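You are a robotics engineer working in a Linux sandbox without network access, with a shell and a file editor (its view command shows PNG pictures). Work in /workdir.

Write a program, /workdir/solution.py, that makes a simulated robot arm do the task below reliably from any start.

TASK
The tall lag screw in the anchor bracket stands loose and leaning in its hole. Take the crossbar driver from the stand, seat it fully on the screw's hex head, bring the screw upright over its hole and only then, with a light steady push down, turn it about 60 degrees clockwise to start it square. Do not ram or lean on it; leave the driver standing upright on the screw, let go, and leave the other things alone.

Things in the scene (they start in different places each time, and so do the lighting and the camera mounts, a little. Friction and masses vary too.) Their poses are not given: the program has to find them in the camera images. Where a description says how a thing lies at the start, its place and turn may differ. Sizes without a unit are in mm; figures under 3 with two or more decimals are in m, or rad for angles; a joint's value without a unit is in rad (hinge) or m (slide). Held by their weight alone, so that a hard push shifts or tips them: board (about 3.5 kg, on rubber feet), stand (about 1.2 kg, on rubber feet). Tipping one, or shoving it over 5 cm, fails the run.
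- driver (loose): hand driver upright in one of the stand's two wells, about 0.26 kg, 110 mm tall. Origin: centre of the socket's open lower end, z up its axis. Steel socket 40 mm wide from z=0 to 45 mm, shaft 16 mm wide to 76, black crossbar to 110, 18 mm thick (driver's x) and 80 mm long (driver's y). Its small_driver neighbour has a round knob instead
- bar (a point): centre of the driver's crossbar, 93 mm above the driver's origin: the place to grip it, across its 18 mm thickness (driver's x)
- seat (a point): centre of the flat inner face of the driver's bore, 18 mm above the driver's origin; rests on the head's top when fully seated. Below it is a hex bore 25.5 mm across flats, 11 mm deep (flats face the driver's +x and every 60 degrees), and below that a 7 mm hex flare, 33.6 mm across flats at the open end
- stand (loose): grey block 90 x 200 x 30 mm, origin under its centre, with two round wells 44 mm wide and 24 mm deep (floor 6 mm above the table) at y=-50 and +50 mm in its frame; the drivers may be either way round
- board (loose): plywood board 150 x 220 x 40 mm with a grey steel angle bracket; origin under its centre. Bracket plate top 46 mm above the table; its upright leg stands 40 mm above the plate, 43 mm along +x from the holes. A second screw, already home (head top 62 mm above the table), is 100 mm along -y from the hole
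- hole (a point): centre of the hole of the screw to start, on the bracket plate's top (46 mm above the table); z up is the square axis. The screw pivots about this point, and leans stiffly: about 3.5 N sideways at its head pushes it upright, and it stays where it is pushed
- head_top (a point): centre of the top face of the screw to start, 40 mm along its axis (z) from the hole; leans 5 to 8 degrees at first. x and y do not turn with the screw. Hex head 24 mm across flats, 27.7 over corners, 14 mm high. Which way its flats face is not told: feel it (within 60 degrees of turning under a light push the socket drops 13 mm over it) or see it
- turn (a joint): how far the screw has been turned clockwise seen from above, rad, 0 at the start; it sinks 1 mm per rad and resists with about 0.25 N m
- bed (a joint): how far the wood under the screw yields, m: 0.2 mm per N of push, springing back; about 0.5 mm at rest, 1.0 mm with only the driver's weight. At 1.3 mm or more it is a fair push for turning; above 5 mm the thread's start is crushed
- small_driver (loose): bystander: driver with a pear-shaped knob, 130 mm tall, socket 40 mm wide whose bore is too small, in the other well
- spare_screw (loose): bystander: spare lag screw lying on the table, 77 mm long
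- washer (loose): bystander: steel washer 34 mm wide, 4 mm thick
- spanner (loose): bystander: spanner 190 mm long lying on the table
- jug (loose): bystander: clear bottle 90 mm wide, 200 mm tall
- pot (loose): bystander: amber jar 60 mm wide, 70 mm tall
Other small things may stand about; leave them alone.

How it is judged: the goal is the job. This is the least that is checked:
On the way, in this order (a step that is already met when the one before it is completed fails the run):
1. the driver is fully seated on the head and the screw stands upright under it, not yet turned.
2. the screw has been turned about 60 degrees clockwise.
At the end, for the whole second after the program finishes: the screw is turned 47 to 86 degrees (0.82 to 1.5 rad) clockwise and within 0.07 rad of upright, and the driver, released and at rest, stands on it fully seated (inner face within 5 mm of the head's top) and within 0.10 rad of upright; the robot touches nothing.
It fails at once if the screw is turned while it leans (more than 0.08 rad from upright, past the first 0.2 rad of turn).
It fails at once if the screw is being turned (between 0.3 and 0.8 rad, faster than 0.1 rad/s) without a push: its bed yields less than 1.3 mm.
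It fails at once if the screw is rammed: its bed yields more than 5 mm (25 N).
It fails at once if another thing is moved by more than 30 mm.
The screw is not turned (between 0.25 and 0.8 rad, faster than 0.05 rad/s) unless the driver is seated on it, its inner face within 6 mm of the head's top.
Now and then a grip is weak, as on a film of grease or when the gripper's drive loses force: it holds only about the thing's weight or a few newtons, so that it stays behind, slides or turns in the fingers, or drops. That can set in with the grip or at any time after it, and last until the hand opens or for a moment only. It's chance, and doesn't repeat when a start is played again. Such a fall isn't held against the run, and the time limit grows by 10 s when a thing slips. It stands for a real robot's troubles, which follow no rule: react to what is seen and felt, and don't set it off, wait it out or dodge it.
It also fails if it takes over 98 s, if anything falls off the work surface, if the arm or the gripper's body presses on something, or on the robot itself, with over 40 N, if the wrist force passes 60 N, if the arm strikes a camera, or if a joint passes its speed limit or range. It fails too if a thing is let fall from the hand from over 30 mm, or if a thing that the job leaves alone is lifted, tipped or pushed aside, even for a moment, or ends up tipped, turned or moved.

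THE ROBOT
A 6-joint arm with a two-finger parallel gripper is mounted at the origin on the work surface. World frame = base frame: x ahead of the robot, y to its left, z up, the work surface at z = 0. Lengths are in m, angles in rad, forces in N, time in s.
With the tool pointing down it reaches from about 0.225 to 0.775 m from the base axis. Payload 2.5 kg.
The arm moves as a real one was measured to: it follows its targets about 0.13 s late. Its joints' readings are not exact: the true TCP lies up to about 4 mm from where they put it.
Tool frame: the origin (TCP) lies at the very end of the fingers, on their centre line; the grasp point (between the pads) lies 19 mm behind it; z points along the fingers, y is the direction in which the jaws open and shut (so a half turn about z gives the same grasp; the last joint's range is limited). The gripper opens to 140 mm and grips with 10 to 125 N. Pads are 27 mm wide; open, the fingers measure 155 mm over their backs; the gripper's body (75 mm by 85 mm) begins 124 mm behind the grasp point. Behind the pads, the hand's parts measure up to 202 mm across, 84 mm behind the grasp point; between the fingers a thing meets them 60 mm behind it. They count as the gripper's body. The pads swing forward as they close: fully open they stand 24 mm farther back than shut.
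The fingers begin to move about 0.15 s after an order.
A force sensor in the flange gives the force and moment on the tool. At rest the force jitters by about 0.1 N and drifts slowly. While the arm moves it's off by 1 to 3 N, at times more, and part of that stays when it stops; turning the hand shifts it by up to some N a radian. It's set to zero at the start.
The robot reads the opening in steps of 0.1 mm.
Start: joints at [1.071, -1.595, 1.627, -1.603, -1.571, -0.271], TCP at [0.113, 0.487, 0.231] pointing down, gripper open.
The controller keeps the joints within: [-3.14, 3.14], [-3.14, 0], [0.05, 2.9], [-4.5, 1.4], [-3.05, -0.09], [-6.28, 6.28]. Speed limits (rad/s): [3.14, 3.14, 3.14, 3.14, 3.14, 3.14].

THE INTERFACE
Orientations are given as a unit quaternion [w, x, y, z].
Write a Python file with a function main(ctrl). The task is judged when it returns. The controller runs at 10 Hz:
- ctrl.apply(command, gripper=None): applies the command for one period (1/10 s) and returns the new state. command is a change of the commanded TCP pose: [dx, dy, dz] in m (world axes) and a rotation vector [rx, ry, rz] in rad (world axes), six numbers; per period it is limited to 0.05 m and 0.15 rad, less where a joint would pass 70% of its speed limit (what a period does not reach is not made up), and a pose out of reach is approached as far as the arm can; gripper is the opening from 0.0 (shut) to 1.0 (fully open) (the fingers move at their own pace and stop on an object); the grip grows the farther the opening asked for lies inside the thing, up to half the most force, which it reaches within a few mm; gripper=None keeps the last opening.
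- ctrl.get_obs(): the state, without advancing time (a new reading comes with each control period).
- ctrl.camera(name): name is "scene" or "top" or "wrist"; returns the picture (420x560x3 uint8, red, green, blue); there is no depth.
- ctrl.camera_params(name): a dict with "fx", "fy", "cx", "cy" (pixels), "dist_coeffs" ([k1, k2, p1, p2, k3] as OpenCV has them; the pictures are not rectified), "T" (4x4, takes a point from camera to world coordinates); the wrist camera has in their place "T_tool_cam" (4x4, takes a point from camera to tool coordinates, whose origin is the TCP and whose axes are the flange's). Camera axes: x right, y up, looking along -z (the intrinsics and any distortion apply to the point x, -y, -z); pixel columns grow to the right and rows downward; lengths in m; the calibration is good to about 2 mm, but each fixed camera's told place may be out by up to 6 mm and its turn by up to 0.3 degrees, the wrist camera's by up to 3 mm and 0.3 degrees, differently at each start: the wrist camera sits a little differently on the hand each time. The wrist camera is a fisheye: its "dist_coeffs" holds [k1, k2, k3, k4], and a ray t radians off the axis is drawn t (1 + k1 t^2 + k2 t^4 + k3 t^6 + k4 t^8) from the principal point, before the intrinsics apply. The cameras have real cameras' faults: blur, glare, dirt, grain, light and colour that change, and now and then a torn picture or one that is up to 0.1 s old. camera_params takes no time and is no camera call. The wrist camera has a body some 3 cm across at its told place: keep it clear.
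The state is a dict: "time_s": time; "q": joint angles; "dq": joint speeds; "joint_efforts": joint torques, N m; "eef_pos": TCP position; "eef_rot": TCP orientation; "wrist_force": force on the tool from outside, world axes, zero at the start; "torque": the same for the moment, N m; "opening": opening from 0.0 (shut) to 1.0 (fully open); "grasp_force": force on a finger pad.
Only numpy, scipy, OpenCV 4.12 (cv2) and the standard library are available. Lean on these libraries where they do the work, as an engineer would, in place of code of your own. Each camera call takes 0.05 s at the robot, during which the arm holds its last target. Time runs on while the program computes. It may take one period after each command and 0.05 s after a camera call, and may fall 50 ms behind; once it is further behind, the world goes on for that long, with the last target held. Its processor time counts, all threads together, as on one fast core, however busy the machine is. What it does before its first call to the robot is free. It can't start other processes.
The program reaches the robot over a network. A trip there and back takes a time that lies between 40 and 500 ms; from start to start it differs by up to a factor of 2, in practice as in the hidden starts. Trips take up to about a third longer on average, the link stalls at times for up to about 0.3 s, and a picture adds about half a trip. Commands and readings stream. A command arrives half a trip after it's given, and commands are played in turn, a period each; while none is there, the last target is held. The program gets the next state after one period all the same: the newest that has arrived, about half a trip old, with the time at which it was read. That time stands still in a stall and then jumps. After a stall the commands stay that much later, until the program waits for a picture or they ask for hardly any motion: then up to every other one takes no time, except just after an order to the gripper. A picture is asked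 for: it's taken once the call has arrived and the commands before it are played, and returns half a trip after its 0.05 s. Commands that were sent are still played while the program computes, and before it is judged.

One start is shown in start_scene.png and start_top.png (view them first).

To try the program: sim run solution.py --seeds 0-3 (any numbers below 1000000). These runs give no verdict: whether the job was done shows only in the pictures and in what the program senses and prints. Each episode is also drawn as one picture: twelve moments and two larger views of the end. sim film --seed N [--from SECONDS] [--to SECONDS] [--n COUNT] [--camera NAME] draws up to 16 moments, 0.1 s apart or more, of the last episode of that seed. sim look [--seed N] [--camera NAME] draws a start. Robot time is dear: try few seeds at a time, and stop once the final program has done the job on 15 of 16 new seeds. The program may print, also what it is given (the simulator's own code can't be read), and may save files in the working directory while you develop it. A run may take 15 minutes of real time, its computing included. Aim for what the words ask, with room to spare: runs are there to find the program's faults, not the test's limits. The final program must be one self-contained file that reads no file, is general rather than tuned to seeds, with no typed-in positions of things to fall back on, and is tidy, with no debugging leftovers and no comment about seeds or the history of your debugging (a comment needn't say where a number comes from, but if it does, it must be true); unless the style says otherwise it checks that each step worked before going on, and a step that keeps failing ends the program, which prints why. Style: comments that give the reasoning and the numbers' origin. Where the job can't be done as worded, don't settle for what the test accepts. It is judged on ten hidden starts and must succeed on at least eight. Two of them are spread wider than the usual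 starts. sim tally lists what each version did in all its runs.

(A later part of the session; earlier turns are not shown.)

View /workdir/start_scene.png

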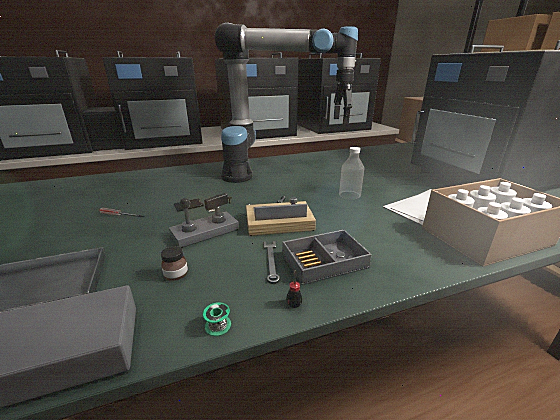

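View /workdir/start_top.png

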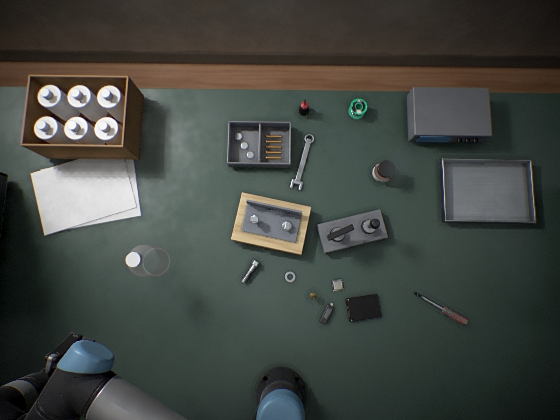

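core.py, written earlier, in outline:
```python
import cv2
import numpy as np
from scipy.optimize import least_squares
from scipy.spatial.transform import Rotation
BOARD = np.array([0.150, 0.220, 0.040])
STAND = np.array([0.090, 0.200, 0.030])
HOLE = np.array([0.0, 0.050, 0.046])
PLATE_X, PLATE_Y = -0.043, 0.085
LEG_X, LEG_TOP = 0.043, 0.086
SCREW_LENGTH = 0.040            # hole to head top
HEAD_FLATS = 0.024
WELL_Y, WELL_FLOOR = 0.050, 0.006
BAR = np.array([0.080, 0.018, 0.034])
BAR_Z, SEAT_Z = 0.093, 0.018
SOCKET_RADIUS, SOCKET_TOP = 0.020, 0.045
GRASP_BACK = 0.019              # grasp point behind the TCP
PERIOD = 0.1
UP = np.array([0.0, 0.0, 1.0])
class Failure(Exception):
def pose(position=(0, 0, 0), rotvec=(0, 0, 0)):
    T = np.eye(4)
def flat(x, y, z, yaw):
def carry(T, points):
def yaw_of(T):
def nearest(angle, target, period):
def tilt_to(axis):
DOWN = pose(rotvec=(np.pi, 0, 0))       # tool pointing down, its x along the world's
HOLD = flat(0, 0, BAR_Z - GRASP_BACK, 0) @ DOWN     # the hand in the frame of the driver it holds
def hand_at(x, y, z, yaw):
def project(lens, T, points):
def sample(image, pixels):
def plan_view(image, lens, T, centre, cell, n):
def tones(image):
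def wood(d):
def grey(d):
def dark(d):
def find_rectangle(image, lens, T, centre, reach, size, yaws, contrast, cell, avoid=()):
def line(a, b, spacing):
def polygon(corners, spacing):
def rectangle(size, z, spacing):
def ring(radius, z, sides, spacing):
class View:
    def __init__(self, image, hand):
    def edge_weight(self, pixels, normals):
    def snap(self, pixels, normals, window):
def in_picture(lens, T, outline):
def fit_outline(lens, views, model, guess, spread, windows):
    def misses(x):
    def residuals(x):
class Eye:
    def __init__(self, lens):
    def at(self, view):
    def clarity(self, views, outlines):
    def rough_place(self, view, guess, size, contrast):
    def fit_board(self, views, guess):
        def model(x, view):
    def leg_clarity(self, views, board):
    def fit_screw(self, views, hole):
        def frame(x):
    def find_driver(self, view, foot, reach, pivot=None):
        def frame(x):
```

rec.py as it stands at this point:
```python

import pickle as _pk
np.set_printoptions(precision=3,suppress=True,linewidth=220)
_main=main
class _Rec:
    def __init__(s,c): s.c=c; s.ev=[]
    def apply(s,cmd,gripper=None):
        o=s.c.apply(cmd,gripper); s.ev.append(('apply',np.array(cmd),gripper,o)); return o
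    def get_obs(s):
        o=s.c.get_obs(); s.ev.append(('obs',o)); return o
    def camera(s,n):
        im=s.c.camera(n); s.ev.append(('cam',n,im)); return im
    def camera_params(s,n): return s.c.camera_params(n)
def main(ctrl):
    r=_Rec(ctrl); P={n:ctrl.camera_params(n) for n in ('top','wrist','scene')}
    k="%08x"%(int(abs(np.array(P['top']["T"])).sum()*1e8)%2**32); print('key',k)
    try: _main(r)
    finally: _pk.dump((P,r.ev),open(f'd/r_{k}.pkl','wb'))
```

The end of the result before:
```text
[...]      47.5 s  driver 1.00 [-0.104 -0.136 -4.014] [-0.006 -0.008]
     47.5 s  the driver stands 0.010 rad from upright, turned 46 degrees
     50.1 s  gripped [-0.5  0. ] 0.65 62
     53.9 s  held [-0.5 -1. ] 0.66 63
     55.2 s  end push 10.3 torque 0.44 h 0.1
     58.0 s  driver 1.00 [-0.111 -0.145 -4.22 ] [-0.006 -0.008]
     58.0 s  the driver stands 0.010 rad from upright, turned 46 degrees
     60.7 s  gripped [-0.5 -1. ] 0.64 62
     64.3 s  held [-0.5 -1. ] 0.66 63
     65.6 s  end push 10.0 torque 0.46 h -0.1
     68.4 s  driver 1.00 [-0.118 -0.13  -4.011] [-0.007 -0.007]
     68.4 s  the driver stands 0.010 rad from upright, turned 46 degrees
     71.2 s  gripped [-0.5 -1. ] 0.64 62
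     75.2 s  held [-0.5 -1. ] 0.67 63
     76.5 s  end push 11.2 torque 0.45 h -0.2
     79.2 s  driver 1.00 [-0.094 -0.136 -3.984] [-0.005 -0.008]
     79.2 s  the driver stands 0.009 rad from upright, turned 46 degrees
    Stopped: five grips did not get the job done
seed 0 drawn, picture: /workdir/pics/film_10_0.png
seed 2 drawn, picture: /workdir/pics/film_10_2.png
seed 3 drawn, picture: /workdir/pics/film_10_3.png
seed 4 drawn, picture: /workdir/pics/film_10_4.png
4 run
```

```bash
cd /workdir; cat > an.py <<'E'
from core import *
import pickle,sys
np.set_printoptions(precision=2,suppress=True,linewidth=200)
def tool(o): return pose(o['eef_pos'],Rotation.from_quat(o['eef_rot'],scalar_first=True).as_rotvec())
def load(k):
    P,ev=pickle.load(open(f'd/r_{k}.pkl','rb')); V=[]
    for i,e in enumerate(ev):
        if e[0]=='cam' and e[1]=='wrist':
            o=ev[i+1][3]; v=View(e[2],tool(o)); v.t=o['time_s']; v.o=o; V.append(v)
    return P,ev,V
def dump(k,a,b,st=1):
    P,ev,V=load(k)
    for e in [e for e in ev if e[0]=='apply' and a<=e[3]['time_s']<=b][::st]:
        o=e[3]; print('%.1f'%o['time_s'],o['eef_pos']*1e3,'yaw %.1f'%np.degrees(yaw_of(tool(o))),o['wrist_force'],o['torque'],'%.1f %.1f'%(o['opening']*140,o['grasp_force']),e[2])
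def sheet(k,a=0,b=999,box=(150,290,220,360),z=2.7):
    P,ev,V=load(k); I=[]
    for v in V:
        if a<=v.t<=b:
            im=cv2.resize(v.image[box[0]:box[1],box[2]:box[3],::-1],None,fx=z,fy=z,interpolation=cv2.INTER_CUBIC); cv2.putText(im,'%.1f'%v.t,(5,20),0,.7,(0,0,255),2); I.append(im)
    while len(I)%5: I.append(0*I[0])
    cv2.imwrite('m.png',np.vstack([np.hstack(I[i:i+5]) for i in range(0,len(I),5)]))
E
python3 -c "
from an import *
dump('23a13af1',32.9,39,1); dump('23bbb9b1',43.4,46.5,1); sheet('23a13af1',15,box=(130,290,210,370),z=2.4)"
```

View /workdir/m.png

```text
32.9 [561.52 213.87 139.6 ] yaw -71.0 [-4.1  -4.03  7.42] [-0.55  1.   -0.01] 16.3 62.4 None
33.0 [561.54 213.84 139.56] yaw -71.0 [-4.19 -3.83  7.63] [-0.55  0.99  0.  ] 16.3 62.4 None
33.1 [561.53 213.87 139.64] yaw -71.1 [-4.18 -3.9   7.85] [-0.55  0.98  0.01] 16.3 62.4 None
33.2 [561.51 213.86 139.61] yaw -72.2 [-3.86 -2.95  6.93] [-0.49  1.08  0.03] 16.3 62.4 None
33.3 [561.45 213.89 139.6 ] yaw -73.7 [-3.92 -4.42  8.39] [-0.47  1.23  0.05] 16.3 62.4 None
33.4 [561.38 213.9  139.6 ] yaw -76.0 [-4.74 -4.11  7.14] [-0.46  1.45  0.03] 16.3 62.4 None
33.5 [561.37 213.89 139.58] yaw -78.0 [-4.26 -4.19  8.05] [-0.44  1.45  0.15] 16.3 62.5 None
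33.6 [561.37 213.92 139.61] yaw -79.5 [-4.44 -2.84  7.77] [-0.42  1.44  0.26] 16.3 62.5 None
33.7 [561.32 213.9  139.57] yaw -81.8 [-3.86 -2.6   7.17] [-0.43  1.44  0.25] 16.3 62.5 None
33.8 [561.33 213.93 139.6 ] yaw -83.8 [-4.61 -2.47  7.9 ] [-0.41  1.43  0.26] 16.3 62.4 None
33.9 [561.32 213.94 139.59] yaw -85.8 [-4.47 -3.34  6.96] [-0.39  1.42  0.27] 16.3 62.4 None
34.0 [561.33 213.94 139.55] yaw -87.8 [-5.24 -3.33  7.66] [-0.37  1.45  0.27] 16.3 62.5 None
34.1 [561.33 213.96 139.57] yaw -89.8 [-4.38 -3.84  8.06] [-0.37  1.43  0.28] 16.3 62.4 None
34.2 [561.34 213.95 139.53] yaw -91.8 [-4.21 -3.13  8.16] [-0.35  1.45  0.29] 16.3 62.5 None
34.3 [561.34 213.96 139.53] yaw -93.9 [-4.23 -2.99  7.38] [-0.34  1.43  0.29] 16.3 62.5 None
34.4 [561.34 214.   139.6 ] yaw -95.7 [-5.1  -2.4   6.87] [-0.33  1.42  0.29] 16.3 62.4 None
34.5 [561.31 213.93 139.58] yaw -97.7 [-4.04 -2.32  7.4 ] [-0.32  1.39  0.3 ] 16.3 62.4 None
34.6 [561.34 214.01 139.54] yaw -100.0 [-4.68 -2.79  7.21] [-0.32  1.43  0.33] 16.3 62.5 None
34.7 [561.37 213.99 139.47] yaw -101.9 [-4.41 -3.23  7.57] [-0.32  1.42  0.33] 16.3 62.5 None
34.8 [561.34 213.97 139.47] yaw -104.0 [-4.86 -2.36  7.71] [-0.29  1.43  0.33] 16.3 62.5 None
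34.9 [561.38 213.97 139.5 ] yaw -106.1 [-4.36 -3.07  8.03] [-0.28  1.42  0.35] 16.3 62.5 None
35.0 [561.34 214.01 139.44] yaw -108.1 [-5.37 -2.28  6.92] [-0.26  1.4   0.34] 16.3 62.5 None
35.1 [561.36 213.99 139.5 ] yaw -110.1 [-5.   -2.41  8.44] [-0.28  1.4   0.36] 16.3 62.5 None
35.2 [561.37 213.97 139.5 ] yaw -112.1 [-5.38 -3.07  7.07] [-0.26  1.39  0.35] 16.3 62.5 None
35.3 [561.36 214.01 139.44] yaw -113.9 [-5.29 -2.81  8.37] [-0.25  1.39  0.36] 16.3 62.5 None
35.4 [561.36 214.02 139.5 ] yaw -116.1 [-5.11 -2.34  7.7 ] [-0.23  1.36  0.37] 16.3 62.4 None
35.5 [561.34 214.04 139.47] yaw -117.9 [-5.28 -2.22  6.96] [-0.23  1.35  0.38] 16.3 62.5 None
35.6 [561.36 214.03 139.55] yaw -119.9 [-4.81 -3.7   7.47] [-0.24  1.34  0.4 ] 16.3 62.4 None
35.7 [561.33 214.03 139.48] yaw -121.9 [-4.12 -3.05  8.1 ] [-0.23  1.33  0.39] 16.3 62.4 None
35.8 [561.35 214.05 139.39] yaw -124.1 [-4.45 -2.18  8.02] [-0.21  1.32  0.39] 16.3 62.5 None
35.9 [561.37 214.03 139.48] yaw -126.1 [-5.69 -1.7   7.99] [-0.2   1.32  0.41] 16.3 62.5 None
36.0 [561.38 214.04 139.52] yaw -127.9 [-4.77 -1.17  6.85] [-0.18  1.3   0.4 ] 16.3 62.4 None
36.1 [561.36 214.02 139.5 ] yaw -130.1 [-5.48 -2.25  7.48] [-0.18  1.3   0.41] 16.3 62.4 None
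36.2 [561.36 214.04 139.49] yaw -131.9 [-5.37 -1.78  7.22] [-0.17  1.28  0.41] 16.3 62.4 None
36.3 [561.39 214.04 139.45] yaw -134.1 [-5.12 -1.42  7.39] [-0.17  1.27  0.44] 16.3 62.5 None
36.4 [561.37 214.03 139.45] yaw -136.0 [-5.2  -1.95  7.85] [-0.16  1.27  0.43] 16.3 62.5 None
36.5 [561.39 214.05 139.42] yaw -138.1 [-4.06 -2.27  6.93] [-0.17  1.25  0.45] 16.3 62.5 None
36.6 [561.35 214.   139.39] yaw -139.3 [-4.93 -2.26  7.91] [-0.16  1.24  0.44] 16.3 62.5 None
36.7 [561.36 214.06 139.47] yaw -139.8 [-4.76 -2.05  7.25] [-0.16  1.25  0.46] 16.3 62.5 None
36.8 [561.41 214.01 139.4 ] yaw -139.9 [-5.23 -2.1   7.71] [-0.16  1.26  0.46] 16.3 62.5 None
36.9 [561.4  214.02 139.39] yaw -139.9 [-5.02 -2.41  7.61] [-0.16  1.26  0.46] 16.3 62.5 None
37.0 [561.38 214.03 139.41] yaw -139.4 [-4.43 -1.84  7.45] [-0.15  1.26  0.35] 16.3 62.4 None
37.1 [561.37 214.   139.42] yaw -138.2 [-3.92 -1.89  7.53] [-0.14  1.29  0.18] 16.3 62.4 None
37.2 [561.38 214.05 139.51] yaw -137.1 [-5.24 -1.45  7.37] [-0.12  1.29  0.09] 16.3 62.4 None
37.3 [561.32 214.03 139.73] yaw -136.7 [-4.51 -1.87  6.8 ] [-0.11  1.22  0.07] 16.3 62.3 None
37.4 [561.24 214.   140.17] yaw -136.5 [-4.47 -1.86  4.53] [-0.12  1.1   0.07] 16.3 62.0 0.35714285714285715
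37.5 [561.17 213.95 140.74] yaw -136.5 [-3.45 -1.59  1.66] [-0.11  0.88  0.08] 16.3 61.7 None
37.6 [561.18 214.   140.92] yaw -136.5 [-1.88 -2.34 -1.65] [-0.18  0.11  0.  ] 18.6 0.1 None
37.7 [561.37 213.94 140.95] yaw -136.5 [-1.62 -1.52 -0.91] [-0.01  0.    0.01] 42.7 0.0 None
37.8 [561.38 213.95 140.97] yaw -136.5 [-1.43 -1.34 -1.03] [-0.01  0.01 -0.  ] 49.9 0.0 None
37.9 [561.34 214.   140.97] yaw -136.5 [-1.52 -1.55 -1.01] [-0.02 -0.01 -0.01] 50.0 0.0 None
38.0 [561.28 213.94 141.06] yaw -136.5 [-1.62 -1.84 -1.1 ] [-0.01  0.01 -0.01] 50.0 0.0 None
38.1 [561.2  213.95 143.62] yaw -136.5 [-1.23 -1.63 -2.43] [-0.01  0.   -0.  ] 50.0 0.0 None
38.2 [561.22 213.91 150.45] yaw -136.5 [-1.66 -2.41 -1.76] [-0.02  0.    0.01] 50.0 0.0 None
38.3 [561.33 213.95 160.36] yaw -136.5 [-2.25  0.01 -1.77] [-0.01  0.01  0.01] 50.0 0.0 None
38.4 [561.46 213.99 174.54] yaw -136.5 [-3.27 -0.95 -0.4 ] [-0.02  0.02 -0.01] 50.0 0.0 None
38.5 [561.62 214.01 190.5 ] yaw -136.5 [-0.99 -2.57 -0.04] [-0.01 -0.01  0.02] 50.0 0.0 1.0
38.6 [561.87 214.39 197.33] yaw -136.5 [-2.91 -2.92  0.81] [-0.21  0.17  0.01] 50.0 0.0 None
38.7 [568.47 223.37 199.66] yaw -136.5 [-3.6  -3.92 -1.45] [-0.31  0.24  0.  ] 54.0 0.0 None
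38.8 [581.9  241.52 198.47] yaw -136.5 [-2.38 -1.45 -0.98] [ 0.07 -0.05  0.  ] 76.5 0.0 None
38.9 [595.79 261.63 195.74] yaw -136.5 [-2.7  -0.32 -1.09] [ 0.25 -0.19  0.01] 103.6 0.0 None
43.5 [472.23 192.29 135.44] yaw -141.1 [4.87 1.23 8.94] [-0.12  0.42 -0.07] 16.4 63.1 None
43.6 [472.23 192.29 135.43] yaw -141.5 [5.19 1.2  8.95] [-0.08  0.38 -0.05] 16.4 63.1 None
43.7 [472.27 192.29 135.42] yaw -143.0 [4.6  2.1  7.87] [-0.04  0.29 -0.03] 16.4 63.1 None
43.8 [472.33 192.31 135.48] yaw -144.9 [6.   1.14 8.07] [-0.03  0.13 -0.06] 16.4 63.1 None
43.9 [472.37 192.31 135.46] yaw -146.9 [5.89 0.52 7.47] [-0.01  0.06 -0.04] 16.4 63.1 None
44.0 [472.39 192.35 135.37] yaw -148.9 [5.67 1.34 8.51] [ 0.03  0.1  -0.04] 16.4 63.1 None
44.1 [472.32 192.34 135.33] yaw -150.9 [5.42 1.66 8.41] [-0.    0.29 -0.03] 16.4 63.1 None
44.2 [472.3  192.32 135.29] yaw -152.9 [ 4.1  -0.06  9.41] [-0.04  0.5  -0.04] 16.4 63.2 None
44.3 [472.21 192.35 135.27] yaw -154.9 [2.45 1.71 8.95] [0.03 0.7  0.01] 16.4 63.2 None
44.4 [472.17 192.34 135.27] yaw -156.9 [3.03 1.32 8.88] [-0.01  0.69  0.09] 16.4 63.2 None
44.5 [472.19 192.34 135.31] yaw -158.7 [3.46 0.76 9.29] [-0.03  0.69  0.22] 16.4 63.2 None
44.6 [472.18 192.37 135.31] yaw -160.6 [ 4.02  0.11 10.56] [-0.04  0.68  0.32] 16.4 63.2 None
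44.7 [472.15 192.37 135.29] yaw -161.4 [3.56 0.47 9.18] [-0.06  0.69  0.38] 16.4 63.2 None
44.8 [472.13 192.35 135.39] yaw -161.6 [3.66 0.41 8.58] [-0.07  0.66  0.4 ] 16.4 63.2 None
44.9 [472.14 192.33 135.43] yaw -161.7 [3.5  0.48 8.52] [-0.06  0.65  0.41] 16.4 63.1 None
45.0 [472.18 192.35 135.37] yaw -161.5 [3.   0.53 8.71] [-0.06  0.67  0.36] 16.4 63.2 None
45.1 [472.13 192.37 135.3 ] yaw -160.7 [3.67 1.02 8.48] [-0.04  0.68  0.22] 16.4 63.1 None
45.2 [472.16 192.36 135.33] yaw -159.4 [2.16 0.58 9.21] [-0.03  0.73  0.05] 16.4 63.1 None
45.3 [472.15 192.37 135.39] yaw -158.6 [3.38 0.14 8.67] [-0.05  0.65  0.05] 16.4 63.1 None
45.4 [472.1  192.3  135.79] yaw -158.4 [3.82 0.18 6.84] [-0.04  0.55  0.02] 16.4 62.9 None
45.5 [472.   192.29 136.45] yaw -158.3 [4.73 0.58 4.17] [-0.02  0.33  0.04] 16.4 62.6 0.35714285714285715
45.6 [471.95 192.29 136.84] yaw -158.3 [4.57 0.83 2.56] [-0.    0.2   0.03] 16.4 62.4 None
45.7 [471.9  192.26 136.82] yaw -158.3 [5.42 0.7  0.13] [ 0.04 -0.19 -0.05] 30.6 0.0 None
45.8 [471.97 192.23 136.87] yaw -158.3 [5.4  0.78 0.31] [ 0.03 -0.19 -0.05] 49.7 0.0 None
45.9 [471.93 192.25 136.87] yaw -158.3 [5.32 1.02 0.29] [ 0.03 -0.17 -0.04] 50.0 0.0 None
46.0 [471.79 192.25 137.62] yaw -158.3 [ 5.25  0.78 -0.54] [ 0.02 -0.18 -0.04] 50.0 0.0 None
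46.1 [471.77 192.22 142.05] yaw -158.3 [ 5.59  0.56 -1.42] [ 0.01 -0.17 -0.05] 50.0 0.0 None
46.2 [471.85 192.25 151.94] yaw -158.3 [ 3.85  0.76 -0.89] [ 0.02 -0.17 -0.03] 50.0 0.0 None
46.3 [472.01 192.28 164.35] yaw -158.3 [ 5.42  0.3  -1.12] [ 0.02 -0.18 -0.04] 50.0 0.0 None
46.4 [472.13 192.3  178.41] yaw -158.3 [ 5.04  0.6  -0.31] [ 0.02 -0.19 -0.05] 50.0 0.0 None
46.5 [472.2  192.3  190.05] yaw -158.3 [5.7  2.13 0.45] [ 0.03 -0.17 -0.04] 50.0 0.0 1.0
```

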